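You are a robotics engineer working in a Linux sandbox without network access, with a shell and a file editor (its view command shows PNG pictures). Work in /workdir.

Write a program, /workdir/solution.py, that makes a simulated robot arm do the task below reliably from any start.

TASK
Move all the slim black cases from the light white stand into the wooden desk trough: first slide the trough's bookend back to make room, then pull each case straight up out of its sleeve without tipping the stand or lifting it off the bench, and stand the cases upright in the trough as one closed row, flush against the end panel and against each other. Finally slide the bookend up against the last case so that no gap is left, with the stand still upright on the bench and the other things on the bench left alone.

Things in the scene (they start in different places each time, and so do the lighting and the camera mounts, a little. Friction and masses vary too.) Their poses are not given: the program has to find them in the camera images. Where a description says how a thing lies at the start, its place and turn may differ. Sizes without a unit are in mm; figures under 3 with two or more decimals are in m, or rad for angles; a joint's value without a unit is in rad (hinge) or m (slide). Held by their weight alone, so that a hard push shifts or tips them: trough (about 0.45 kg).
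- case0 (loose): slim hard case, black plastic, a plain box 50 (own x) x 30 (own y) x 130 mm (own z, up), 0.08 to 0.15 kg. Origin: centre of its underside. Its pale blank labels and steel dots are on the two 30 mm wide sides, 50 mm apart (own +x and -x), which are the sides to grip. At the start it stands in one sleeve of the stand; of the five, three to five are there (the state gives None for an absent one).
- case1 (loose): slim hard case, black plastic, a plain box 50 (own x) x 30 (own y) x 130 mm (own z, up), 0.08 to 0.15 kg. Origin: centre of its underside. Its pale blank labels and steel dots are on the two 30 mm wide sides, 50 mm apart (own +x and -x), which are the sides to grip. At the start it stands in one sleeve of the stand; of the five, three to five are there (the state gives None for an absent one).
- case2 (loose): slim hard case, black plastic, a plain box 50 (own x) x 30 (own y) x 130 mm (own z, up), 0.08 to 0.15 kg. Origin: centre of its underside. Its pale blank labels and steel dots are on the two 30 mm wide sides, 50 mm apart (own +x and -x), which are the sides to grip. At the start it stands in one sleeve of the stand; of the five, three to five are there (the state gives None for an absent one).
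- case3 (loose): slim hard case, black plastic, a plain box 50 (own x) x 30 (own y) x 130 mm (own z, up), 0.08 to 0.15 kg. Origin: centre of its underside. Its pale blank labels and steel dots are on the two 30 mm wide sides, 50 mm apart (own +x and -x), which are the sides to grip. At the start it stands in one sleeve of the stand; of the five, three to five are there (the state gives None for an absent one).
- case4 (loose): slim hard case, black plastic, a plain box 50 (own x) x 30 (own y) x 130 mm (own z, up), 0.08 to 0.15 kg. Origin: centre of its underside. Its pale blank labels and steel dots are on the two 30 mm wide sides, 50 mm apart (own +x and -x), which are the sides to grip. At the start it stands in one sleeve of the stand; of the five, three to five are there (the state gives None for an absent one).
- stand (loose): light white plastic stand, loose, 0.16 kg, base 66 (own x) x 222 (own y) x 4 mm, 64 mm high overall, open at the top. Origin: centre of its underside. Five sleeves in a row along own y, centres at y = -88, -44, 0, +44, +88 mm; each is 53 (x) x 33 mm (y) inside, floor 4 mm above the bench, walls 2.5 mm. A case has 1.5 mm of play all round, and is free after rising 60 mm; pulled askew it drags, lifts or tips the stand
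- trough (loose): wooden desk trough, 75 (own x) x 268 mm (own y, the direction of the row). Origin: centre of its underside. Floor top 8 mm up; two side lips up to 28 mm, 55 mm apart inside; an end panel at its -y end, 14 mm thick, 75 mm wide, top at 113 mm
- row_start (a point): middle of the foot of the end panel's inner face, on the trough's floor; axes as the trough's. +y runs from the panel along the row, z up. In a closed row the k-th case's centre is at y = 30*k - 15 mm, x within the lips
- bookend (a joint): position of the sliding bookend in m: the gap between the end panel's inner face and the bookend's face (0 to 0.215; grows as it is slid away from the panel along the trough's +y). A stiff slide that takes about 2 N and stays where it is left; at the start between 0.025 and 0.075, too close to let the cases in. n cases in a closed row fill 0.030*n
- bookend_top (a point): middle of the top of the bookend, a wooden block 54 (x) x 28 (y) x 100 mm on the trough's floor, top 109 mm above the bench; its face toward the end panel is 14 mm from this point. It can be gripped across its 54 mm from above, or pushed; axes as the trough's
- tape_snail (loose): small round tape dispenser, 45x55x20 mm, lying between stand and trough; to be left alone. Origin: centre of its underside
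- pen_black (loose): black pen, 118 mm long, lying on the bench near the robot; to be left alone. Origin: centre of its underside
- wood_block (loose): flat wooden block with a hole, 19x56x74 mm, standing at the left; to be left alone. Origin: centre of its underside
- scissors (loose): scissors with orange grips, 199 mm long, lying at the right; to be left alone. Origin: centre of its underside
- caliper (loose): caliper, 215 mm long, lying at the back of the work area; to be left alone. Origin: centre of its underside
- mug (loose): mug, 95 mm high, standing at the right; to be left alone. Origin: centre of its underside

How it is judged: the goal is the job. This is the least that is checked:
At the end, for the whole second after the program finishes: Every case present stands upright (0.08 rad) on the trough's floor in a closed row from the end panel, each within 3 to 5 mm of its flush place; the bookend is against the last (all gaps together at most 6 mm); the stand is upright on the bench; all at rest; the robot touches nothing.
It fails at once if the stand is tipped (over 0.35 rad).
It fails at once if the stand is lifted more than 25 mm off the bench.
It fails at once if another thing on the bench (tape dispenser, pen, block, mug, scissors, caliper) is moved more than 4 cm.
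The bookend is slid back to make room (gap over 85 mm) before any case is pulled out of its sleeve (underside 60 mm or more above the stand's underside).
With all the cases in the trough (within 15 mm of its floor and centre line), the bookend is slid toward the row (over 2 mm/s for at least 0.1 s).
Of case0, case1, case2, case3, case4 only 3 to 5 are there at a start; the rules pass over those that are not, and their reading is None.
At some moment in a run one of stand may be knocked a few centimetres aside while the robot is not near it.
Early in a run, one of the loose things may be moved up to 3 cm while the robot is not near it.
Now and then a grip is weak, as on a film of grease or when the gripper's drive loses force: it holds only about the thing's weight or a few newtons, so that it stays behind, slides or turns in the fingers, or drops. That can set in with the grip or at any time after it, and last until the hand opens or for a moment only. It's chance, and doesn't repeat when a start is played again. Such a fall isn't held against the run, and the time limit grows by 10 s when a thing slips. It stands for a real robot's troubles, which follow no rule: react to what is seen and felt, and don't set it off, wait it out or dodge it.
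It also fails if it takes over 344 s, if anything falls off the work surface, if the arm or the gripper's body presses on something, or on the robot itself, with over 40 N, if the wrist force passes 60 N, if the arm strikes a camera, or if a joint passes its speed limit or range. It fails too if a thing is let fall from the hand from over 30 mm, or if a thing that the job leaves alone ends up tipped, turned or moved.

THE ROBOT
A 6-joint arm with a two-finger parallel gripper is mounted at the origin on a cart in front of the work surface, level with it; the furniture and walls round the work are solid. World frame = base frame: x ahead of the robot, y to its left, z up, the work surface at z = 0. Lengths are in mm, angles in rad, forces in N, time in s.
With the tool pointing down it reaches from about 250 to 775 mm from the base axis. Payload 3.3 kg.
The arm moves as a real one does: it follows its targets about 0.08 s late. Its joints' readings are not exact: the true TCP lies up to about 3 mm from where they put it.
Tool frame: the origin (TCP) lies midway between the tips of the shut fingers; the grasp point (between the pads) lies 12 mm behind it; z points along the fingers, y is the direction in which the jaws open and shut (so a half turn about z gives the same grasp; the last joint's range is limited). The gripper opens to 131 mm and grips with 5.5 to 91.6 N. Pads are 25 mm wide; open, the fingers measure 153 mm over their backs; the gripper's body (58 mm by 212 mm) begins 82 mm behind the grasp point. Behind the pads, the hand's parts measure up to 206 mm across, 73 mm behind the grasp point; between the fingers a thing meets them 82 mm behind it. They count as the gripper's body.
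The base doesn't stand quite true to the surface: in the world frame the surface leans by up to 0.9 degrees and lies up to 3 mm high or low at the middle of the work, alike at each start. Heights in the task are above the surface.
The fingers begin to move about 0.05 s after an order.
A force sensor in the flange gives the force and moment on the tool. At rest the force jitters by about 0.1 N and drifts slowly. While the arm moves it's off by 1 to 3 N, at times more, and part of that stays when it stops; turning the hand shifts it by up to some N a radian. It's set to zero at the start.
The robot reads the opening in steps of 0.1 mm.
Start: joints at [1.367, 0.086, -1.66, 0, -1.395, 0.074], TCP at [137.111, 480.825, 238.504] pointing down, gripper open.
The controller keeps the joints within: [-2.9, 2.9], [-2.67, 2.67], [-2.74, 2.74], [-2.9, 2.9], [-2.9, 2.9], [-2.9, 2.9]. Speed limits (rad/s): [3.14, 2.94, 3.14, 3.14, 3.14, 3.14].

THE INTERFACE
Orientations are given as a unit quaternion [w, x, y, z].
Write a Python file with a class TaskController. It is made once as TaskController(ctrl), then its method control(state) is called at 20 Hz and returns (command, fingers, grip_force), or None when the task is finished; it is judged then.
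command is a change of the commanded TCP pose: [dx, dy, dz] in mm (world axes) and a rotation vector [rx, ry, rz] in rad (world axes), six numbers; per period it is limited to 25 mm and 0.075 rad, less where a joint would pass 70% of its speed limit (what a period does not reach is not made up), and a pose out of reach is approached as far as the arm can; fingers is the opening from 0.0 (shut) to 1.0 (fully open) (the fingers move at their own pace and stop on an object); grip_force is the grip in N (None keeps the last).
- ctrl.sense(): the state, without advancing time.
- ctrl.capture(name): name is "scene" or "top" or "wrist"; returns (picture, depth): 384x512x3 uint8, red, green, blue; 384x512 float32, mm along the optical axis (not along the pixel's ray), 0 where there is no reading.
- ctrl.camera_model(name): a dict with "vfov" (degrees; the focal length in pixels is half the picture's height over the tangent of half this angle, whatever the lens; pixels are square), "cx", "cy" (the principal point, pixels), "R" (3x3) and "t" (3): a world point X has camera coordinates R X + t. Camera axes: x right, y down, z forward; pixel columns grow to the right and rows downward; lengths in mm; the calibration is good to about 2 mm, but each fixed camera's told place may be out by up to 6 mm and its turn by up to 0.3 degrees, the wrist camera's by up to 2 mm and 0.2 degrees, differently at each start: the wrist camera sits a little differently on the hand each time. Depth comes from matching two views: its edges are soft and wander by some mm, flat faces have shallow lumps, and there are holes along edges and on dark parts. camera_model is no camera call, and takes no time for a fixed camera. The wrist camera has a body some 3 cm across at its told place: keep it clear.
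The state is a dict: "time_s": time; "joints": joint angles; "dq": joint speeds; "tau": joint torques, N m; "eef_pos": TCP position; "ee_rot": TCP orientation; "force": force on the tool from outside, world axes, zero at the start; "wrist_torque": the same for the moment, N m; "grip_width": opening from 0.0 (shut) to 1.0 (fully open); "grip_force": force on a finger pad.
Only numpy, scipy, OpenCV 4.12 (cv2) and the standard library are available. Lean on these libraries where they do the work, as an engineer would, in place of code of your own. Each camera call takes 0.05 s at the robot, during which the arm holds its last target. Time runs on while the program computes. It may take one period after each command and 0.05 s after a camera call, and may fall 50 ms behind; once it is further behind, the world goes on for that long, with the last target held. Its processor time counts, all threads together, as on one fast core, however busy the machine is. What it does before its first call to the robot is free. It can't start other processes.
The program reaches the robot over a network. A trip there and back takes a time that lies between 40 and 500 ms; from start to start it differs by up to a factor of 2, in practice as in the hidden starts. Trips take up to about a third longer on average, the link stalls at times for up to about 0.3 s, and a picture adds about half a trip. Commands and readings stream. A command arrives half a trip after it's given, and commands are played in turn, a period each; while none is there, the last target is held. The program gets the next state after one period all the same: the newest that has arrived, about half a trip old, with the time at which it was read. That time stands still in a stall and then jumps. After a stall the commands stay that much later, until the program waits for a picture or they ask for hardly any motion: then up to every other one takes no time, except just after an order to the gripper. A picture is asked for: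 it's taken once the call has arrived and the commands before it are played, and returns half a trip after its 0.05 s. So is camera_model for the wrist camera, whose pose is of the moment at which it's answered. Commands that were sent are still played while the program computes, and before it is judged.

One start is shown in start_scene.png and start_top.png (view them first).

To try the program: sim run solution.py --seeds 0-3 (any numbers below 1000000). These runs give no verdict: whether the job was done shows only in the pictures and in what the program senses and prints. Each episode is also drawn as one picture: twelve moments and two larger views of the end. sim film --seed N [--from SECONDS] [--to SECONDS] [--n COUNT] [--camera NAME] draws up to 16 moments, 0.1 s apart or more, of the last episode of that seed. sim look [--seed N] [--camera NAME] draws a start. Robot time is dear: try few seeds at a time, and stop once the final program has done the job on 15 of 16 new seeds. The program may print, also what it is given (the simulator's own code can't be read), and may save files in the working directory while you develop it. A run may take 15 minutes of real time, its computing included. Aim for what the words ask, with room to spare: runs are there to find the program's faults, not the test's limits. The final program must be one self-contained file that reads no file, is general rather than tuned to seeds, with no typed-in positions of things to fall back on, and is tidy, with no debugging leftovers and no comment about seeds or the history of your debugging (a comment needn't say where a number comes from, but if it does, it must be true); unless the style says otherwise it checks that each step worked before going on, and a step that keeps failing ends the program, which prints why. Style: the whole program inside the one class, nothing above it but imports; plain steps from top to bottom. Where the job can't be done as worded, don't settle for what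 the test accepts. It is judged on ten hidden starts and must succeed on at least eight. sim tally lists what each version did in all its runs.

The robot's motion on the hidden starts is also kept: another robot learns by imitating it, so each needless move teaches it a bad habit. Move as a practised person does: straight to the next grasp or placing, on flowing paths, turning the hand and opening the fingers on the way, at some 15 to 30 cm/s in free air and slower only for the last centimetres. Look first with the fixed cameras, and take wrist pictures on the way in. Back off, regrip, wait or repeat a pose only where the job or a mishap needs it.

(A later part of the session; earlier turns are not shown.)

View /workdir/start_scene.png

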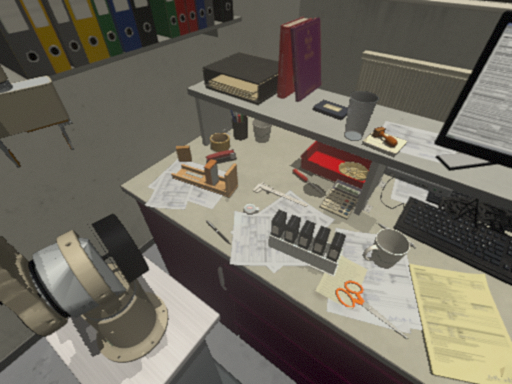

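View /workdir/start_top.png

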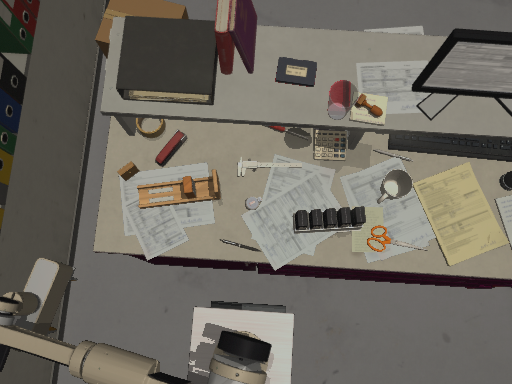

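```bash
cd /workdir && wc solution.py && sed -n 1,400p solution.py
```

```bash
cd /workdir && sed -n 400,900p solution.py
```

```text
 1030  6656 56601 solution.py
import warnings
from collections import deque
from itertools import product

import cv2
import numpy as np
from scipy import ndimage
from scipy.optimize import least_squares
from scipy.spatial import cKDTree
from scipy.spatial.transform import Rotation


class TaskController:
    """Moves the cases from the stand into the trough and closes the row with the bookend.

    The steps are generators that yield one command per period. Lengths are in mm. A pose is
    (x, y, z, yaw, lean, roll) in the bench frame, whose z = 0 is the bench top; lean turns about
    the thing's own x. The hand's frame has its origin at the TCP, x along the jaws, z up to the
    wrist and the camera on its -y side, so it lines up with the frame of the thing it grips.
    """

    class Failed(Exception):
        """A step cannot be done; the message says why."""

    PERIOD = 0.05
    FAST, NEAR, SLOW = 290.0, 130.0, 35.0       # mm/s: free air, beside things, last millimetres
    TURN_RATES = (1.35, 0.8, 0.8)               # rad/s: yaw, lean, roll
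    TRIES = 4

    # Shapes, as boxes (x0, x1, y0, y1, z0, z1). The trough's origin is on the bench below row_start.
    CASE = [(-25, 25, -15, 15, 0, 130)]
    BOOKEND = [(-27, 27, -14, 14, 9, 109)]
    TROUGH = [(-37.5, 37.5, -14, 254, -10, 8), (-37.5, -27.5, -14, 254, -10, 28),
              (27.5, 37.5, -14, 254, -10, 28), (-37.5, 37.5, -14, 0, -10, 113)]
    STAND_OUTLINE = (-33, 33, -111, 111)
    TROUGH_OUTLINE = (-37.5, 37.5, -14, 254)
    SLEEVES = (-88, -44, 0, 44, 88)
    # The hand's body, the wrist camera and the wrist.
    HAND = [(-106, 106, -29, 29, 85, 204), (-38, 6, -102, -58, 160, 205), (-40, 40, -40, 40, 204, 390)]
    TOOL_AXES = np.array([[0, -1, 0, 0], [-1, 0, 0, 0], [0, 0, -1, 0], [0, 0, 0, 1.0]])

    FULL_OPENING = 131.0
    CASE_OPENING = 74.0
    CASE_GRIP = (0, 2, 90)          # TCP in the case's frame: the pads stay clear of the row
    BOOKEND_GRIP = (0, 3, 84)       # TCP in the bookend's frame
    HOVER_Z, CARRY_Z = 180.0, 255.0
    SHELF_MARGIN = 9.0

    def __init__(self, ctrl):
        warnings.filterwarnings("ignore", "Gimbal lock")    # a lying case's pose is still valid
        self.ctrl = ctrl
        self.steps = self.job()
        self.state = None
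        self.loads, self.grips = deque(maxlen=3), deque(maxlen=8)   # the latest force readings
        self.bench = np.eye(4)          # bench frame in the world
        self.top_shift = np.zeros(3)    # brings the top camera's points in line with the wrist's
        self.opening, self.force = self.FULL_OPENING, 15.0
        self.lenses = {}
        self.views = deque(maxlen=8)    # the points of the latest wrist pictures

    def control(self, state):
        self.state = state
        self.loads.append(state["force"][2])
        self.grips.append(state["grip_force"])
        try:
            return next(self.steps, None)
        except self.Failed as reason:
            print("Stopped:", reason)
            return None

    # ------------------------------------------------------------------ the job

    def job(self):
        self.survey()
        yield from self.open_bookend()
        while self.placed < self.count:
            for _ in range(self.TRIES):
                strayed = self.placed + sum(self.full) < self.count
                gripped = yield from (self.take_stray_case() if strayed else self.take_from_stand())
                if gripped and (yield from self.put_in_row()):
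                    break
            else:
                raise self.Failed(f"case {self.placed + 1} could not be brought into the row")
        yield from self.close_row()
        print(f"Done: {self.count} cases stand in a closed row.")

    def survey(self):
        """Finds the shelf, the trough, the stand and the cases with the top camera."""
        self.target = self.measured_hand()
        self.pose = self.pose_of(self.target)
        self.pose[3] %= 2 * np.pi
        wrist = self.ctrl.camera_model("wrist")
        self.add_lens("wrist", wrist)
        self.camera = np.linalg.inv(self.target) @ self.camera_pose(wrist)
        points, colour = self.look_from_top()
        high = points[(points[..., 2] > 200) & (points[..., 0] > 450) & (abs(points[..., 1]) < 400)]
        self.shelf = np.percentile(high[:, 0], 0.5) if len(high) > 100 else np.inf
        self.furniture = points[::2, ::2][(points[::2, ::2, 2] > 200) & (points[::2, ::2, 0] > 330)]
        found = self.find_trough(points, colour)
        if found is None:
            raise self.Failed("the trough is not in view")
        self.trough, self.gap = found
        self.stand, self.full = None, [False] * len(self.SLEEVES)
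        self.find_stand(points, colour)
        self.count, self.placed = sum(self.full), 0
        if not self.count:
            raise self.Failed("no case is in view in the stand")
        tall = (points[..., 2] > 24) & (points[..., 2] < 160) & (points[..., 0] > 250)
        tall &= ~self.inside(points, self.stand, self.STAND_OUTLINE, 20)
        tall &= ~self.inside(points, self.trough, self.TROUGH_OUTLINE, 20)
        self.clutter = points[ndimage.binary_opening(tall, np.ones((3, 3)))]

    def open_bookend(self):
        """Slides the bookend back far enough for all the cases and a little play."""
        room = 30 * self.count + 22
        self.opening = 80
        yield from self.look_at_trough(first=True)
        for _ in range(self.TRIES):
            ends = [self.at(self.trough, y=y) for y in (17, room + 17)]
            excess = max(self.overreach(pose) for pose in ends)
            if excess > 0:
                bookend = self.at(self.trough, y=self.gap + 14)
                self.trough = yield from self.draw_in(self.trough, self.TROUGH_OUTLINE, [bookend],
                                                      54, 45, excess)
            elif self.gap < room - 6:
                yield from self.slide_bookend(room + 3)
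                self.gap = room
                yield from self.go_to_stand()
                found = self.find_trough(*self.look_from_top())
                if found is not None and found[1] > room - 7:
                    return
            else:
                return
            self.opening = 80
            yield from self.look_at_trough()
        raise self.Failed("the bookend could not be slid back")

    def slide_bookend(self, gap):
        """Grips the bookend lightly and slides it to the gap. The hand sinks as it goes, so that
        the slipping pads hold the trough down, and they also limit the push."""
        x, y, z = self.BOOKEND_GRIP
        start = self.at(self.trough, x, self.gap + 14 + y, z + 5)
        ahead = np.sign(gap - self.gap)
        yield from self.move((self.at(start, z=40), self.FAST), (start, self.NEAR))
        if (yield from self.grip(7, 54)):
            yield from self.move((self.at(start, z=-2.5), 15),
                                 (self.at(start, y=gap - self.gap - 10 * ahead, z=-4.5), 120),
                                 (self.at(start, y=gap - self.gap, z=-4.5), self.SLOW))
        yield from self.release(self.CASE_OPENING)

    def draw_in(self, thing, outline, holds, width, height, excess):
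        """Slides the stand or the trough away from the shelf, which is in the hand's way.
        Where the hand cannot get squarely over it, the closing far finger draws it the first part."""
        leeway = (self.FULL_OPENING - width) / 2 - 5
        grasps = []
        for hold in holds:
            for pose in self.turns_for(hold):
                side = -np.sign(np.cos(pose[3]))
                grasps += [(offset, self.at(pose, side * offset, z=height), hold)
                           for offset in np.linspace(0, leeway, 9)]
        grasps = [g for g in grasps if self.overreach(g[1]) <= 0]
        if not grasps:
            raise self.Failed("the shelf leaves the hand no room")
        offset, grasp, hold = min(grasps, key=lambda g: g[0] + 0.25 * np.linalg.norm(
            g[2][:2] - thing[:2]) + 5 * abs(g[1][3] - self.pose[3]))
        drawn = np.r_[grasp[:2] - hold[:2], 0, 0, 0, 0]
        way = self.free_way(thing, outline, drawn, excess + 8)
        self.opening = min(width + 2 * offset + 20, self.FULL_OPENING)
        yield from self.travel(self.at(grasp, z=self.HOVER_Z - height), (grasp, self.NEAR))
        while self.opening > width:
            self.opening -= 5
            yield self.command(self.pose)
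        gripped = yield from self.grip(14, width)
        if gripped:
            yield from self.move((grasp + way - drawn, 70), press=2)
        yield from self.release(width + 24)
        return thing + (way if gripped else drawn)

    def go_to_stand(self):
        """Goes above the next case, or as near as the shelf allows."""
        self.opening = self.CASE_OPENING
        grasps = [self.sleeve_grasp(i) for i in np.flatnonzero(self.full)]
        if max(self.overreach(grasp) for grasp in grasps) > 0:
            yield from self.travel(self.at(min(self.turns_for(self.stand), key=self.awkwardness),
                                           y=10, z=self.CARRY_Z))
            return None
        grasp = max(grasps, key=lambda pose: self.relative(self.stand, pose)[1]
                    * np.cos(pose[3] - self.stand[3]))
        yield from self.travel(self.at(grasp, z=self.HOVER_Z))
        return grasp

    def take_from_stand(self):
        """Grips the next case and pulls it straight up. Says whether it came along."""
        for _ in range(2 * self.TRIES):
            if not any(self.full):
                return False
            expected = yield from self.go_to_stand()
            points, colour = yield from self.look()
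            if expected is None:
                self.find_stand(points, colour)
                excess = max(self.overreach(self.sleeve_grasp(i)) for i in np.flatnonzero(self.full))
                if excess > 0:
                    holds = [self.at(self.stand, y=y) for y in self.SLEEVES]
                    self.stand = yield from self.draw_in(self.stand, self.STAND_OUTLINE, holds,
                                                         58, 49, excess)
                continue
            case = self.find_standing_case(points, expected)
            if case is not None and self.overreach(case) < 4:
                break
            self.find_stand(points, colour)
        else:
            raise self.Failed("the next case in the stand could not be found or reached")
        self.full[np.argmin(abs(np.array(self.SLEEVES) - self.relative(self.stand, case)[1]))] = False
        grasp = self.at(case, *self.CASE_GRIP)
        yield from self.move((self.at(grasp, z=55), self.FAST), (grasp, self.NEAR))
        return (yield from self.grip(16, 50))

    def put_in_row(self):
        """Pulls the gripped case up, carries it over and stands it flush at the end of the row."""
        x, y, _ = self.CASE_GRIP
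        over = self.at(self.trough, x, 30 * self.placed + 25 + y, self.CARRY_Z)
        start = self.pose
        lifted = np.r_[self.at(start, z=66)[:2], self.CARRY_Z + 5, start[3:]]

        def failing_at_start():
            """A grip that stays weak will lose the case, and it is still over its sleeve."""
            return max(self.grips) < 0.6 * self.force and 60 < self.pose[2] - start[2] < 130

        if not (yield from self.move((self.at(start, z=66), self.NEAR), (lifted, self.FAST),
                                     (self.at(over, z=18), self.FAST), (over, 190),
                                     ok=lambda: self.holds(50) and not failing_at_start())):
            if self.holds(50):
                yield from self.move((self.at(start, z=70), self.NEAR), (start, 90),
                                     ok=lambda: self.holds(50))
                yield from self.release(self.CASE_OPENING)
            return False
        for _ in range(self.TRIES):
            points, colour = yield from self.look()
            self.follow_trough(points, colour)
            held = self.find_held_case(points, colour)
            if held is None:
                return False
            middle = self.find_row_end(points) + 15
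            hand = self.relative(held, np.zeros(6))
            above, lips, low, flush, down = [self.at(self.at(self.trough, 0, middle + y, z), *hand) for y, z in
                                             ((9, 150), (4, 42), (2.5, 14), (-1.5, 12), (-1.5, 6))]
            rest = self.load()
            if (yield from self.move((above, self.FAST), (lips, 190), (low, 80), (flush, 22),
                                     ok=lambda: self.holds(50) and self.load() < rest + 13)):
                break
            if not self.holds(50):
                return False
            yield from self.move((self.at(self.pose, z=25), self.NEAR), (over, self.FAST))
        else:
            raise self.Failed("something is in the way in the trough")
        yield from self.touch_down(down, 8)
        self.placed += 1
        yield from self.release(self.CASE_OPENING, meanwhile=self.watch_stand)
        return True

    def watch_stand(self):
        if self.placed < self.count:
            self.find_stand(*self.look_from_top())

    def close_row(self):
        """Slides the bookend up against the last case and checks the row from above."""
        length = 30 * self.count
        self.opening = 80
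        yield from self.travel(self.at(self.trough, y=self.gap + 5, z=self.HOVER_Z))
        points, colour = yield from self.look()
        self.follow_trough(points, colour)
        self.find_bookend(points)
        stop = min(self.find_row_end(points), length)
        for _ in range(self.TRIES):
            yield from self.slide_bookend(stop - 6)
            self.gap = stop = length
            yield from self.look_at_trough()
            if self.gap < length + 1.5:
                return
        raise self.Failed("a gap is left in the row")

    # ------------------------------------------------------------------ a case that got away

    def take_stray_case(self):
        """Finds a case that stayed behind or fell, stands it up if it lies, and grips it."""
        for _ in range(2 * self.TRIES):
            case, points = yield from self.search()
            if case is None:
                return (yield from self.take_from_stand())
            ground, bare = self.terrain(points, case)
            upright = self.grasps(case, ground, "upright")
            if upright:
                grasp, opening, width = upright[0]
                yield from self.reach_down(grasp, opening)
                return (yield from self.grip(16, width))
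            for kind in ("leaning", "across"):
                plans = ((grasp, opening, width, self.spot_for(case, grasp, width, kind, ground, bare))
                         for grasp, opening, width in self.grasps(case, ground, kind)[:4])
                plan = next((plan for plan in plans if plan[3] is not None), None)
                if plan is not None:
                    yield from self.shift_case(*plan)
                    break
            else:
                raise self.Failed("the fallen case lies where the hand cannot grip it")
        raise self.Failed("the fallen case could not be stood up")

    def search(self):
        """Looks for the missing case with the wrist camera, first where the hand is. Returns its
        pose and the points seen, or no pose if it turns out to be in a sleeve. A case seen aslant
        may still be falling, so it has to be seen in the same pose twice."""
        self.opening, before = 100, np.zeros((4, 4))
        views = [np.r_[self.pose[:2], 0, self.pose[3], 0, 0], self.at(self.trough, y=70), self.stand]
        for _ in range(3 * self.TRIES):
            if not views:
                break
            view = min(self.turns_for(views.pop(0) * (1, 1, 0, 1, 0, 0)), key=self.effort)
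            view += (-max(self.overreach(view), 0), 0, self.CARRY_Z, 0, 0, 0)
            yield from self.travel(view)
            yield from self.release(100, 90)
            points, colour = yield from self.look()
            self.recount_row(points)
            if np.linalg.norm(view[:2] - self.stand[:2]) < 140:
                self.find_stand(points, colour)
                if self.placed + sum(self.full) >= self.count:
                    return None, None
            case, whole = self.find_stray_case(points, colour)
            if case is not None:
                above = np.r_[self.at(case, z=65)[:2], 0, view[3], 0, 0]
                in_view = whole or np.linalg.norm(above[:2] - view[:2]) < 40
                flat = abs(self.matrix(case)[2, :3]).max() > 0.998
                if in_view and (flat or np.linalg.norm(self.matrix(case) - before) < 3):
                    return case, points
                before = self.matrix(case)
                views.insert(0, view if in_view else above)
                continue
            points, colour = self.look_from_top()
            self.find_stand(points, colour)
            if self.placed + sum(self.full) >= self.count:
                return None, None
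            for patch, _, _ in self.faces(points, self.stray_mask(points, colour), 60)[:1]:
                if np.linalg.norm(patch[:2] - view[:2]) > 40:
                    views.insert(0, np.r_[patch[:3], view[3], 0, 0])
        raise self.Failed("a case is lost")

    def grasps(self, case, ground, kind):
        """The clear grasps (pose, opening, width) of a kind, best first: "upright" is the usual one
        from the case's top, "leaning" is slanted for standing it up, "across" is square to it."""
        slants, lengths, depths, steepest = {
            "upright": ((0,), (90, 110), (0,), 0.8),
            "leaning": ((0.78, -0.78, 1.0, -1.0, 1.2, -1.2), (100, 112), (10, 2), 0.92),
            "across": ((1.57, -1.57, 1.2, -1.2), (65, 90, 40, 112, 18), (9, 2, -7), 0.7)}[kind]
        found = []
        for quarter, slant in product(range(0, 4, 2 if kind == "upright" else 1), slants):
            width = 30 if quarter % 2 else 50
            turned = self.at(case, yaw=quarter * np.pi / 2, lean=slant)
            if self.matrix(turned)[2, 2] < np.cos(steepest):
                continue
            for rank, (length, depth, play) in enumerate(product(lengths, depths, (22, 12))):
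                pose = self.at(np.r_[self.at(case, z=length)[:3], turned[3:]],
                               y=self.CASE_GRIP[1] * (kind == "upright"), z=-depth)
                poses = [p for p in self.turns_for(pose, 2) if self.clear(p, width + play, ground)]
                if poses:
                    pose = min(poses, key=self.effort)
                    found.append((0.5 * rank + 8 * abs(abs(slant) - slants[0]) + self.effort(pose), pose, width + play, width))
                    break
        return [grasp[1:] for grasp in sorted(found, key=lambda grasp: grasp[0])]

    def spot_for(self, case, grasp, width, kind, ground, bare):
        """Where the hand should put the case down on bare bench so that the next grasp is possible:
        upright after a leaning grasp, else lying with its top turned a better way."""
        hand = np.linalg.inv(self.matrix(case)) @ self.matrix(grasp)
        if kind == "leaning":
            rest, outline, then = np.zeros(6), (-25, 25, -15, 15), "upright"
        else:
            rests = [self.at(np.array([0, 65, 40 - width / 2, 0, np.pi / 2, 0]), yaw=q * np.pi / 2)
                     for q in range(4)]
            rest = max(rests, key=lambda pose: (self.matrix(pose) @ hand)[2, 2])
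            outline, then = (-width / 2, width / 2, -65, 65), "leaning"
        footprint = np.mgrid[outline[0] - 10:outline[1] + 11:4, outline[2] - 10:outline[3] + 11:4].reshape(2, -1).T
        middle = np.array([(self.trough[0] + self.stand[0] + grasp[0]) / 3, grasp[1]])
        places = middle + np.array(list(product(range(-180, 181, 20), range(-400, 401, 20))))
        spots = []
        for yaw in np.arange(12) * np.pi / 6:
            turned = footprint @ self.matrix((0, 0, 0, yaw, 0, 0))[:2, :2].T
            spots += [np.r_[place, 0, yaw, 0, 0] for place in places[bare(places[:, None] + turned).all(1)]]
        found = []
        for spot in sorted(spots, key=lambda spot: np.hypot(*(spot[:2] - middle)))[:600]:
            spot[2] = ground(spot)
            goal = self.matrix(spot) @ self.matrix(rest)
            for pose in self.turns_for(self.pose_of(goal @ hand), 2):
                if self.clear(pose, width + 22, ground, 0) and self.grasps(self.pose_of(goal), ground, then):
                    found.append((abs(pose[3] - grasp[3]) + np.hypot(*(spot[:2] - middle)) / 150, pose))
            if len(found) >= 12:
                break
        return min(found, key=lambda plan: plan[0])[1] if found else None

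    def shift_case(self, grasp, opening, width, goal):
        """Picks the stray case up at the grasp and sets it down by touch at the goal."""
        yield from self.reach_down(grasp, opening)
        if (yield from self.grip(22, width)):
```

```text
        if (yield from self.grip(22, width)):
            turn = [] if abs(goal[3] - grasp[3]) < 0.3 else [
                (self.raised(pose) * (1, 1, 1, 1, 0, 0), self.FAST) for pose in (grasp, goal)]
            if (yield from self.move((self.raised(grasp), 190), *turn, (self.raised(goal), self.FAST),
                                     (goal + (0, 0, 30, 0, 0, 0), 190), (goal + (0, 0, 9, 0, 0, 0), 60),
                                     ok=lambda: self.holds(width))):
                yield from self.touch_down(goal - (0, 0, 6, 0, 0, 0), 12)
        yield from self.release(width + 22)

    def reach_down(self, grasp, opening):
        """Goes above a grasp, tilts the hand to it there and comes straight down."""
        self.opening = opening
        above = np.r_[grasp[:2], max(grasp[2] + 80, self.HOVER_Z), grasp[3:]]
        turn = [(above * (1, 1, 1, 1, 0, 0), self.FAST)] if abs(grasp[3] - self.pose[3]) > 0.5 else []
        rest = self.load()
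        if not (yield from self.move(*turn, (above, self.FAST), (grasp + (0, 0, 45, 0, 0, 0), 190),
                                     (grasp, 60), ok=lambda: self.load() < rest + 15)):
            yield from self.move((self.pose + (0, 0, 15, 0, 0, 0), self.NEAR))

    def raised(self, pose):
        return np.r_[pose[:2], self.CARRY_Z, pose[3:]]

    def terrain(self, points, case):
        """Two look-ups over the bench round a stray case: how high things stand, the case left out,
        and where the bench was seen to be bare. Earlier pictures count for the low things only."""
        centre, half, cell = self.at(case, z=65) * (1, 1, 0, 0, 0, 0), 540, 3.0
        local = cv2.transform(points, np.linalg.inv(self.matrix(case))[:3])
        mine = cv2.inRange(local, (-31, -21, -6), (31, 21, 136)) > 0
        lowest = self.at(case, z=65)[2] - abs(self.matrix(case)[2, :3]) @ (25, 15, 65)
        floor = min(lowest, 3.0) if lowest < 9 else 0.0
        without = np.where(mine[..., None], points * np.float32((1, 1, 0)), points)
        heights = np.float32(np.nan)
        for view in [*list(self.views)[:-1], without]:
            grid, seen = self.height_map(view, centre, half, cell)
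            valid = (seen > -12) & (seen < (np.inf if view is without else 26))
            heights = np.where(valid, np.where(self.things(seen, cell), seen, floor), heights)
        known = cv2.morphologyEx(np.uint8(np.isfinite(heights)), cv2.MORPH_CLOSE, np.ones((5, 5))) > 0
        heights = np.fmax(heights, self.height_map(self.clutter, centre, half, cell)[1])
        blocks = [(self.stand, self.STAND_OUTLINE, 64), (self.trough, self.TROUGH_OUTLINE, 28),
                  (self.trough, (-37, 37, -14, 0), 113), (self.trough, (-25, 25, 0, 30 * self.placed), 138),
                  (self.trough, (-27, 27, self.gap, self.gap + 28), 109)]
        blocks += [(self.stand, (-25, 25, y - 15, y + 15), 134) for y in np.compress(self.full, self.SLEEVES)]
        for pose, outline, height in blocks:
            heights = np.fmax(heights, np.where(self.inside(grid, pose, outline, 0), height, floor))

        def look_up(values):
            def at(places):
                index = np.rint((places[..., :2] - centre[:2] + half) / cell).astype(int)
                return values[tuple(np.moveaxis(index.clip(0, len(values) - 1), -1, 0)[::-1])]
            return at
        return look_up(heights), look_up(known & (heights < floor + 0.1))

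    def clear(self, pose, opening, ground, margin=2.5):
        """Whether the arm can hold the hand at the pose, and above it, without touching anything."""
        if self.overreach(pose) > 0 or not self.in_reach(self.raised(pose)):
            return False
        wrist = self.at(pose, z=350)
        beside = self.furniture[self.furniture[:, 2] > wrist[2] - 70]
        if wrist[2] < pose[2] + 340 and (np.linalg.norm(beside[:, :2] - wrist[:2], axis=1) < 130).sum() > 3:
            return False
        fingers = [(x, x + 12, -13, 13, 0, 85) for x in (opening / 2 - 1, -opening / 2 - 11)]
        hull = np.concatenate([np.mgrid[x0:x1:count * 1j, y0:y1:5j, z0:z1:6j].reshape(3, -1).T
                               for boxes, count in ((fingers, 4), (self.HAND, 14))
                               for x0, x1, y0, y1, z0, z1 in boxes])
        hull = cv2.transform(hull[:, None], self.matrix(pose)[:3])[:, 0]
        return bool((hull[:, 2] > ground(hull) + margin).all())

    # ------------------------------------------------------------------ moving

    def command(self, pose):
        """The command that takes the hand's target to the pose."""
        target = self.bench @ self.matrix(pose)
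        turn = Rotation.from_matrix(target[:3, :3] @ self.target[:3, :3].T).as_rotvec()
        change = np.r_[target[:3, 3] - self.target[:3, 3], turn]
        self.pose, self.target = np.array(pose), target
        return change, self.opening / self.FULL_OPENING, self.force

    def move(self, *legs, ok=None, press=None, smoothing=7):
        """Follows the legs (pose, speed), smoothed over some periods and clear of the shelf.
        Brakes and returns False as soon as ok() fails. press is a force to bear down with."""
        path = [self.pose]
        for pose, speed in legs:
            step = pose - path[-1]
            time = max(np.linalg.norm(step[:3]) / speed, np.linalg.norm(step[3:] / self.TURN_RATES))
            path += list(np.linspace(path[-1], pose, int(np.ceil(time / self.PERIOD - 0.01)) + 1)[1:])
        path = np.array(path)
        if len(path) == 1:
            return True
        path[1:-1, 0] -= np.maximum(self.overreach(path[1:-1]) - 4, 0)
        window = np.hanning(smoothing + 2)[1:-1]
        path = np.pad(path, ((smoothing // 2 - 1, smoothing // 2), (0, 0)), "edge")
        path = ndimage.convolve1d(path, window / window.sum(), axis=0, mode="nearest")
        rest, sink = self.load(), 0.0
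        for pose in path:
            if press is not None:
                sink += 0.05 * np.clip(rest + press - self.load(), -8, 5)
                pose[2] -= sink
            if ok is not None and not ok():
                step = pose - self.pose
                for share in (0.6, 0.3, 0.1) if np.linalg.norm(step[:3]) > 2 else ():
                    yield self.command(self.pose + share * step)
                return False
            yield self.command(pose)
        return True

    def travel(self, goal, *then):
        """Rises clear of the cases if need be and goes to the goal, which lies above them."""
        legs = [(goal, self.FAST), *then]
        if self.pose[2] < self.HOVER_Z - 10:
            legs.insert(0, (np.r_[self.pose[:2], self.HOVER_Z - 5, self.pose[3:]], 220))
        if abs(self.pose[4:]).max() > 0.3:
            legs.insert(-1 - len(then), (self.raised(self.pose) * (1, 1, 1, 1, 0, 0), self.FAST))
        yield from self.move(*legs)

    def touch_down(self, lowest, force):
        """Lowers the held thing until it is felt to stand, gripping lightly enough for the pads to give."""
        self.force, rest = force, self.load()
        yield from self.move((lowest, 18), ok=lambda: self.loads[-1] < rest + 3.5, smoothing=3)

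    def grip(self, force, width):
        """Shuts the fingers on a thing of that width, afresh if the grip feels weak.
        Says whether they hold it."""
        for _ in range(self.TRIES):
            self.opening, self.force, pressing = 0, force, 0
            for _ in range(40):
                yield self.command(self.pose)
                pressing += self.state["grip_force"] > 0.5
                if self.state["grip_force"] > 0.7 * force or pressing > 3 or self.width() < width - 8:
                    break
            if not self.holds(width) or self.state["grip_force"] > 0.7 * force:
                break
            yield from self.release(width + 12)
        return self.holds(width)

    def release(self, opening, enough=None, meanwhile=None):
        """Opens the fingers and waits until they are open enough, by default well off the thing."""
        enough = enough or min(self.width() + 8, opening - 2)
        self.opening = opening
        if meanwhile is not None:
            yield self.command(self.pose)
            meanwhile()
            self.state = self.ctrl.sense()
        for _ in range(50):
            if self.width() > enough:
                return
            yield self.command(self.pose)
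        raise self.Failed("the fingers do not open")

    def load(self):
        """The upward force on the hand over the last few periods."""
        return np.mean(self.loads)

    def width(self):
        return self.state["grip_width"] * self.FULL_OPENING

    def holds(self, width):
        return abs(self.width() - width) < 4

    def overreach(self, poses):
        """How far the hand or its camera would come too near the shelf, for one pose or many."""
        corners = np.array([(x, y, z) for box in self.HAND
                            for x in box[:2] for y in box[2:4] for z in box[4:]])
        poses = np.asarray(poses)
        forward = Rotation.from_euler("ZXY", poses[..., 3:]).as_matrix()[..., 0, :]
        return poses[..., 0] + (forward @ corners.T).max(-1) + self.SHELF_MARGIN - self.shelf

    def in_reach(self, pose):
        """Whether the joints can take the pose, well within their ranges and off the stretched wrist."""
        hand = self.matrix(pose)
        x, y, z = hand[:3, 3] + 350 * hand[:3, 2] - (0, 0, 281)
        upper, fore, out = 392, 472, np.sqrt(max(x * x + y * y - 37 ** 2, 1))
        span = np.hypot(out, z)
        if out < 240 or span > upper + fore - 30:
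            return False
        base = np.arctan2(y, x) + np.arctan2(37, out)
        pitch = np.arctan2(out, z) + np.arccos((span ** 2 + fore ** 2 - upper ** 2) / (2 * span * fore))
        wrist = Rotation.from_euler("ZY", (base, pitch)).as_matrix().T @ (hand @ self.TOOL_AXES)[:3, :3]
        twist, bend, spin = Rotation.from_matrix(wrist).as_euler("ZYZ")
        upright_spin = base + np.pi / 2 - pose[3]
        spin = upright_spin + (spin - upright_spin) % (2 * np.pi) - np.pi
        return 0.5 < bend < 2.3 and abs(twist) < 1.3 and abs(spin) < 2.75

    def turns_for(self, pose, stride=1):
        """The pose turned by half turns (or whole ones, with stride 2), as far as they are in reach."""
        heading = np.arctan2(pose[1], pose[0]) + np.pi / 2
        turned = [pose + (0, 0, 0, k * np.pi, 0, 0) for k in range(-4, 5, stride)]
        return [p for p in turned if abs(heading - p[3]) < 3.5 and self.in_reach(p)]

    def effort(self, pose):
        """Ranks poses: clear of the shelf first, then the least turn from the present one."""
        return max(self.overreach(pose), 0) + abs(pose[3] - self.pose[3])

    def awkwardness(self, pose):
        """Ranks the turns of a grasp: clear of the shelf first, then the least turn to the trough."""
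        return max(self.overreach(pose), 0) + abs(pose[3] - self.trough[3])

    def sleeve_grasp(self, index):
        return min(self.turns_for(self.at(self.stand, y=self.SLEEVES[index])), key=self.awkwardness)

    def free_way(self, thing, outline, drawn, distance):
        """The slide that brings the thing the distance nearer and sweeps over the fewest others."""
        grid, heights = self.height_map(self.views[-1], thing, 220, 2.0)
        others = grid[self.things(heights, 2.0)]
        others = others[~self.inside(others, thing, outline, 8)]
        ways = [np.array([-distance, distance * slant, 0, 0, 0, 0]) for slant in np.linspace(-1.5, 1.5, 13)]
        ways += [drawn] if -drawn[0] >= distance else []

        def cost(way):
            swept = [self.inside(others, thing + step, outline, 6) for step in np.linspace(drawn, way, 6)]
            return np.any(swept, 0).sum() + 0.7 * np.linalg.norm(way - drawn)
        return min(ways, key=cost)

    # ------------------------------------------------------------------ seeing

    def add_lens(self, name, model):
        rows, columns = np.mgrid[:384, :512]
        focal = 192 / np.tan(np.radians(model["vfov"]) / 2)
        self.lenses[name] = np.dstack([(columns - model["cx"]) / focal, (rows - model["cy"]) / focal,
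                                       np.ones(rows.shape)]).astype(np.float32)

    def cloud(self, name, depth, camera):
        """The picture's points, NaN where there is no reading."""
        depth = np.where(depth > 0, depth, np.float32("nan"))
        return cv2.transform(self.lenses[name] * depth[..., None], camera[:3])

    def look_from_top(self):
        """Points in the bench frame, and colours as HSV, from the top camera."""
        picture, depth = self.ctrl.capture("top")
        model = self.ctrl.camera_model("top")
        if "top" not in self.lenses:
            self.add_lens("top", model)
        points = self.cloud("top", depth, self.camera_pose(model))
        flat = points[::3, ::3].reshape(-1, 3)
        flat = flat[abs(flat[:, 2]) < 18]
        plane = np.linalg.lstsq(np.c_[flat[:, :2], np.ones(len(flat))], flat[:, 2], rcond=None)[0]
        points[..., 2] -= points[..., 0] * plane[0] + points[..., 1] * plane[1] + plane[2] - 2
        self.top_camera = self.camera_pose(model)[:3, 3]
        return points + self.top_shift.astype(np.float32), cv2.cvtColor(picture, cv2.COLOR_RGB2HSV)

    def look(self):
        """The same from the wrist camera, without the smeared points along outlines."""
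        yield self.command(self.pose)
        picture, depth = self.ctrl.capture("wrist")
        self.state = self.ctrl.sense()
        for _ in range(20):
            if abs(self.state["dq"]).max() < 0.06:
                break
            yield self.command(self.pose)
        hand = self.measured_hand()
        self.seen_from = np.linalg.inv(self.bench) @ hand
        behind = self.pose_of(np.linalg.inv(self.target) @ hand)
        if np.linalg.norm(behind[:3]) > 3.5 or np.linalg.norm(behind[3:]) > 0.015:
            # The controller cut some command short: go on from where the hand really is.
            self.target, self.pose = hand, self.pose_of(self.seen_from, self.pose[3])
        smooth = cv2.medianBlur(depth, 3)
        step = cv2.morphologyEx(smooth, cv2.MORPH_GRADIENT, np.ones((3, 3)))
        points = self.cloud("wrist", np.where(step < 0.06 * smooth, smooth, 0), self.seen_from @ self.camera)
        self.views.append(points)
        return points, cv2.cvtColor(picture, cv2.COLOR_RGB2HSV)

    def look_at_trough(self, first=False):
        """Goes to where the panel and the bookend are both in view and measures the trough.
        The first time, the bench frame and the top camera are aligned by it."""
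        for _ in range(self.TRIES):
            view = self.at(self.trough, y=min(self.gap + 17, 0.4 * self.gap + 45),
                           z=max(self.HOVER_Z, 0.45 * self.gap + 150))
            view[0] -= max(self.overreach(view), 0)
            yield from self.travel(view)
            points, colour = yield from self.look()
            found = self.find_trough(points, colour)
            if found is not None:
                break
            self.trough, self.gap = self.find_trough(*self.look_from_top()) or (self.trough, self.gap)
        else:
            raise self.Failed("the wrist camera does not find the trough")
        tilt = 0.02 if first else 0
        trough = self.fit(points, self.TROUGH, found[0], (5, 5, 5, 0.1, tilt, tilt), reach=7)
        trough = self.centre_on_lips(points, colour, trough)
        shift = trough[:2] - self.trough[:2]
        self.trough, self.gap = trough, found[1]
        self.find_bookend(points)
        if first:
            self.trough = trough * (1, 1, 0, 1, 0, 0)
            levelling = self.matrix(trough) @ np.linalg.inv(self.matrix(self.trough))
            self.bench = self.bench @ levelling
            self.pose = self.pose_of(np.linalg.inv(self.bench) @ self.target, self.pose[3])
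            if abs(shift).max() < 18:
                self.top_shift[:2] = shift
                self.stand[:2] += shift
                self.clutter[:, :2] += shift
                self.shelf += min(shift[0], 4)
            else:   # The trough itself has been moved, so the top camera's error stays unknown.
                self.shelf -= 5

    def faces(self, points, mask, least):
        """The connected patches of the mask, as (pose of the middle, length along x, width)."""
        count, labels, stats, _ = cv2.connectedComponentsWithStats(mask.astype(np.uint8))
        found = []
        for label in np.flatnonzero(stats[1:, cv2.CC_STAT_AREA] >= least) + 1:
            left, top, wide, high = stats[label, :4]
            window = np.s_[top:top + high, left:left + wide]
            patch = points[window][labels[window] == label]
            (x, y), (length, width), angle = cv2.minAreaRect(np.ascontiguousarray(patch[:, :2]))
            yaw = np.radians(angle if length >= width else angle + 90)
            found.append((np.array([x, y, np.median(patch[:, 2]), yaw, 0, 0]),
                          max(length, width), min(length, width)))
        return found

    def find_trough(self, points, colour):
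        """The trough's rough pose and the bookend's gap, from the two tall wooden tops."""
        hue, saturation, value = cv2.split(colour)
        wood = (hue > 4) & (hue < 38) & (saturation * (value / 255) > 18) & (points[..., 0] < self.shelf)
        tops = self.faces(points, wood & (saturation > 35) & (abs(points[..., 2] - 108) < 14), 20)
        low = points[wood & (saturation > 65) & (abs(points[..., 2] - 20) < 18)]
        low = low[::len(low) // 2000 + 1]
        best, most = None, 0
        for panel, panel_length, panel_width in tops:
            for bookend, bookend_length, bookend_width in tops:
                row = bookend[:2] - panel[:2]
                apart = np.linalg.norm(row)
                if (30 < apart < 250 and 55 < panel_length < 90 and 40 < bookend_length < 70
                        and panel_width < 28 and bookend_width < 44):
                    pose = self.at(np.r_[panel[:2], 0, np.arctan2(-row[0], row[1]), 0, 0], y=7)
                    covered = self.inside(low, pose, self.TROUGH_OUTLINE, 3).sum() + panel_length
                    if covered > most:
                        best, most = (pose, apart - 21), covered
        return best

    def far_face(self, points, height, near):
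        """Where along the trough the top at that height ends, on the side away from the panel."""
        local = cv2.transform(points, np.linalg.inv(self.matrix(self.trough))[:3])
        top = local[(abs(local[..., 0]) < 18) & (abs(local[..., 2] - height) < 3.5)
                    & (abs(local[..., 1] - near + 5) < 22)]
        return np.percentile(top[:, 1], 98) + 2.6 if len(top) >= 100 else None

    def find_bookend(self, points):
        back = self.far_face(points, 109, self.gap + 28)
        if back is None:
            raise self.Failed("the bookend is not where it was left")
        self.gap = back - 28

    def find_stand(self, points, colour):
        """Updates the stand's pose and which sleeves are full, as far as they are in view."""
        height = points[..., 2]
        usable = (height < 160) & (points[..., 0] < self.shelf + 10)
        usable &= ~((height > 15) & self.inside(points, self.trough, self.TROUGH_OUTLINE, 8))
        guess = self.stand
        if guess is None:
            tops = usable & (height > 112) & (colour[..., 2] < 90) & (points[..., 0] > 250)
            tops = points[ndimage.binary_opening(tops, np.ones((3, 3))) & (abs(points[..., 1]) < 500)]
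            if len(tops) < 50:
                return
            middle = tops[:, :2].mean(0)
            along = np.linalg.svd(tops[:, :2] - middle, full_matrices=False)[2][0]
            guess = np.r_[middle, 0, np.arctan2(-along[0], along[1]), 0, 0]

        # Three layers are matched at once: raised on the walls, no bench there, tops at the sleeves.
        cell = 3.0
        x, y = np.meshgrid(np.arange(-15, 16) * cell, np.arange(-48, 49) * cell)
        edge = np.maximum(abs(x) - 29, abs(y) - 107)
        pitch = np.cos(2 * np.pi * y / 44)
        walls = (edge < 1) & ((edge > -7) | (pitch < -0.5))
        template = np.dstack([walls - 0.7 * (edge > 4), -1.0 * walls, np.where(edge < -2, pitch, -1)])
        template = template.astype(np.float32)
        _, heights = self.height_map(points[usable], guess, 216, cell)
        layers = np.nan_to_num(np.dstack([heights / 14 - 1.5, 2 - heights / 10, heights / 20 - 5.5]).clip(0, 1))
        best, centre = -np.inf, (len(layers) - 1) / 2
        for turn in np.radians(np.arange(-33, 34, 3)):
            warp = cv2.getRotationMatrix2D((centre, centre), np.degrees(turn), 1)
            turned = cv2.warpAffine(layers, warp, heights.shape)[:, 32:-32]
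            scores = cv2.matchTemplate(turned, template, cv2.TM_CCORR)
            dy, dx = np.meshgrid(*[(np.arange(n) - (n - 1) / 2) * cell for n in scores.shape],
                                 indexing="ij")
            scores -= 0.4 * np.hypot(dx, dy) + 20 * abs(turn)
            if scores.max() > best:
                best, peak = scores.max(), scores.argmax()
                stand = self.at(self.at(guess, yaw=turn), dx.flat[peak], dy.flat[peak])
        if best < 150:
            return
        self.stand = stand
        cells, heights = self.height_map(points[usable], stand, 111, cell)
        for i, y in enumerate(self.SLEEVES):
            seen = heights[self.inside(cells, stand, (-18, 18, y - 9, y + 9), 0)]
            if np.isfinite(seen).mean() > 0.25:
                self.full[i] = bool((abs(seen - 130) < 18).mean() > 0.25)

    def find_standing_case(self, points, expected):
        """The pose of the upright case at the expected pose, or None if there is none."""
        for top, length, width in self.faces(points, abs(points[..., 2] - 133) < 9, 500):
            turn = (top[3] - expected[3] + np.pi / 2) % np.pi - np.pi / 2
            if (abs(length - 50) < 8 and abs(width - 30) < 7 and abs(turn) < 0.25
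                    and np.linalg.norm(top[:2] - expected[:2]) < 16):
                guess = np.r_[top[:2], top[2] - 130, expected[3] + turn, 0, 0]
                return self.fit(points, self.CASE, guess, (3, 3, 3, 0.05, 0, 0))
        return None

    def find_held_case(self, points, colour):
        """The held case's pose in the hand's frame. The jaws centre it, so what it seems to be off
        to the side is the wrist camera's error, which is corrected."""
        local = cv2.transform(points, np.linalg.inv(self.seen_from)[:3])
        mine = local[(abs(local[..., 0]) < 30) & (abs(local[..., 1]) < 60) & (abs(local[..., 2] + 20) < 85)
                     & (colour[..., 2] < 70)]
        core = mine[abs(mine[:, 0]) < 18]
        if len(core) < 500 or not self.holds(50):
            return None
        guess = np.array([0, -self.CASE_GRIP[1], np.percentile(core[:, 2], 90) - 130, 0, 0, 0])
        guess = self.fit(core, self.CASE, guess, (0, 20, 20, 0, 0.3, 0), reach=40, scale=4)
        held = self.fit(mine, self.CASE, guess, (3, 5, 5, 0, 0.05, 0))
        foot = self.foot_offset(colour, self.at(self.pose_of(self.seen_from), *held))
        self.camera[0, 3] -= held[0] / 2
        return self.at(held, x=foot, roll=-foot / 115)

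    def recount_row(self, points):
        """Takes a case that is seen to be knocked out of its place, and those after it, off the row."""
        for k in range(self.placed):
            heights = self.sample(points[..., 2], self.trough, np.arange(-12, 13, 3),
                                  30 * k + np.arange(10, 23, 3)[:, None], 138)
            if ((heights > 1) & (heights < 130)).mean() > 0.6:
                self.placed = k
                return

    def stray_mask(self, points, colour):
        """The dark, raised points that belong to nothing known."""
        x, height = points[..., 0], points[..., 2]
        mask = (height > 16) & (height < 200) & (x > 250) & (x < self.shelf) & (colour[..., 2] < 125)
        mask &= colour[..., 1] * (colour[..., 2] / 255) < 22
        known = [(self.stand, self.STAND_OUTLINE, 72), (self.trough, (-27, 27, -14, 30 * self.placed - 3), 145),
                 (self.trough, (-27, 27, self.gap, self.gap + 28), 112)]
        known += [(self.stand, (-27, 27, y - 17, y + 17), 142) for y in np.compress(self.full, self.SLEEVES)]
        spots = points[mask]
        free = cKDTree(self.clutter[:, :2]).query(spots[:, :2], distance_upper_bound=5)[0] > 5
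        for pose, outline, top in known:
            free &= ~(self.inside(spots, pose, outline, 3) & (spots[:, 2] < top))
        mask[mask] = free
        return cv2.morphologyEx(mask.astype(np.uint8), cv2.MORPH_OPEN, np.ones((3, 3))) > 0

    def find_stray_case(self, points, colour):
        """The pose of a case that is out of place, however it lies, and whether a whole face is seen."""
        mask = self.stray_mask(points, colour)
        labels, _ = ndimage.label(cv2.dilate(mask.astype(np.uint8), np.ones((5, 5))))
        sizes = np.bincount(labels[mask], minlength=1)
        for label in [label for label in np.argsort(-sizes)[:3] if sizes[label] > 500]:
            patch = points[mask & (labels == label)].astype(float)
            corners = patch[np.random.default_rng(0).integers(len(patch), size=(3, 80))]
            normals = np.cross(corners[1] - corners[0], corners[2] - corners[0])
            normals /= np.linalg.norm(normals, axis=1, keepdims=True) + 1e-9
            level = (abs(patch @ normals.T - (corners[0] * normals).sum(1)) < 1.3) & (abs(normals[:, 2]) > 0.3)
            face = patch[level[:, level.sum(0).argmax()]]
            if len(face) < 300:
                continue
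            axes = np.linalg.svd(face - face.mean(0), full_matrices=False)[2]
            normal = axes[2] * np.sign(axes[2, 2])
            middle, sides, angle = cv2.minAreaRect(np.float32((face - face.mean(0)) @ axes[:2].T))
            angle = np.radians(angle if sides[0] >= sides[1] else angle + 90)
            along = np.cos(angle) * axes[0] + np.sin(angle) * axes[1]
            across = np.cross(normal, along)
            for size, depth, frame in (((50, 30), 130, (along, across, normal)),
                                       ((130, 30), 50, (normal, -across, along)),
                                       ((130, 50), 30, (across, normal, along))):
                if max(sides) < size[0] + 7 and min(sides) < size[1] + 6:
                    break
            else:
                continue
            body = np.eye(4)
            body[:3, :3] = np.column_stack(frame)
            body[:3, 3] = face.mean(0) + middle @ axes[:2] - normal * depth / 2 - 65 * frame[2]
            case = self.fit(np.float32(patch), self.CASE, self.pose_of(body), (3, 3, 3, 0.03, 0.03, 0.03))
            local = cv2.transform(patch[:, None], np.linalg.inv(self.matrix(case))[:3])[:, 0]
            if (abs(local - (0, 0, 65)) < (29, 19, 69)).all(1).mean() < 0.7 or np.prod(sides) < 0.4 * np.prod(size):
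                continue
            if depth < 130:
                # The pale line on a wide face, and the label on a narrow one, are nearer the top.
                z, side = np.arange(8.0, 123)[:, None], np.arange(-8, 9, 2)
                strip = self.sample(colour[..., 2], case, *((side, 15) if depth == 30 else (25, side)), z)
                shade = np.log(strip.mean(1) + 10)
                marks = shade - ndimage.grey_opening(shade, 7 if depth == 30 else 75)
                if (marks ** 2) @ (z[:, 0] - 65) < 0:
                    case = self.at(case, z=130, lean=np.pi)
            return case, max(sides) > size[0] - 9 and min(sides) > size[1] - 8
        return None, False

    def sample(self, image, pose, x, y, z):
        """The last wrist picture's values at a grid of places given in the pose's axes."""
        view = np.linalg.inv(self.seen_from @ self.camera) @ self.matrix(pose)
        spots = cv2.transform(np.dstack(np.broadcast_arrays(x, y, z)).astype(float), view[:3])
        rays = self.lenses["wrist"]
        pixels = (spots[..., :2] / spots[..., 2:] - rays[0, 0, :2]) / (rays[1, 1, :2] - rays[0, 0, :2])
        return cv2.remap(image.astype(np.float32), pixels.astype(np.float32), None, cv2.INTER_LINEAR)

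    def foot_offset(self, colour, case):
        """How far to the side of its pose the dark outline of a case's foot is; 0 if unclear."""
        x = np.arange(-32, 32.1, 0.25)
        strip = self.sample(colour[..., 2], case, x, -13, np.linspace(4, 24, 12)[:, None])
        slope = ndimage.gaussian_filter1d(np.log(strip + 10).mean(0), 2, order=1)
        left, right = x[slope[:56].argmin()], x[-56:][slope[-56:].argmax()]
        return (left + right) / 2 if abs(right - left - 49) < 2.5 else 0.0

    def centre_on_lips(self, points, colour, trough):
        """Refines the trough's line by the colour edges of its lips, sharper than those in depth."""
        out, y = np.arange(-5, 5.1, 0.25), np.arange(4, 250, 3.0)[:, None]
        places, offsets = [], []
```

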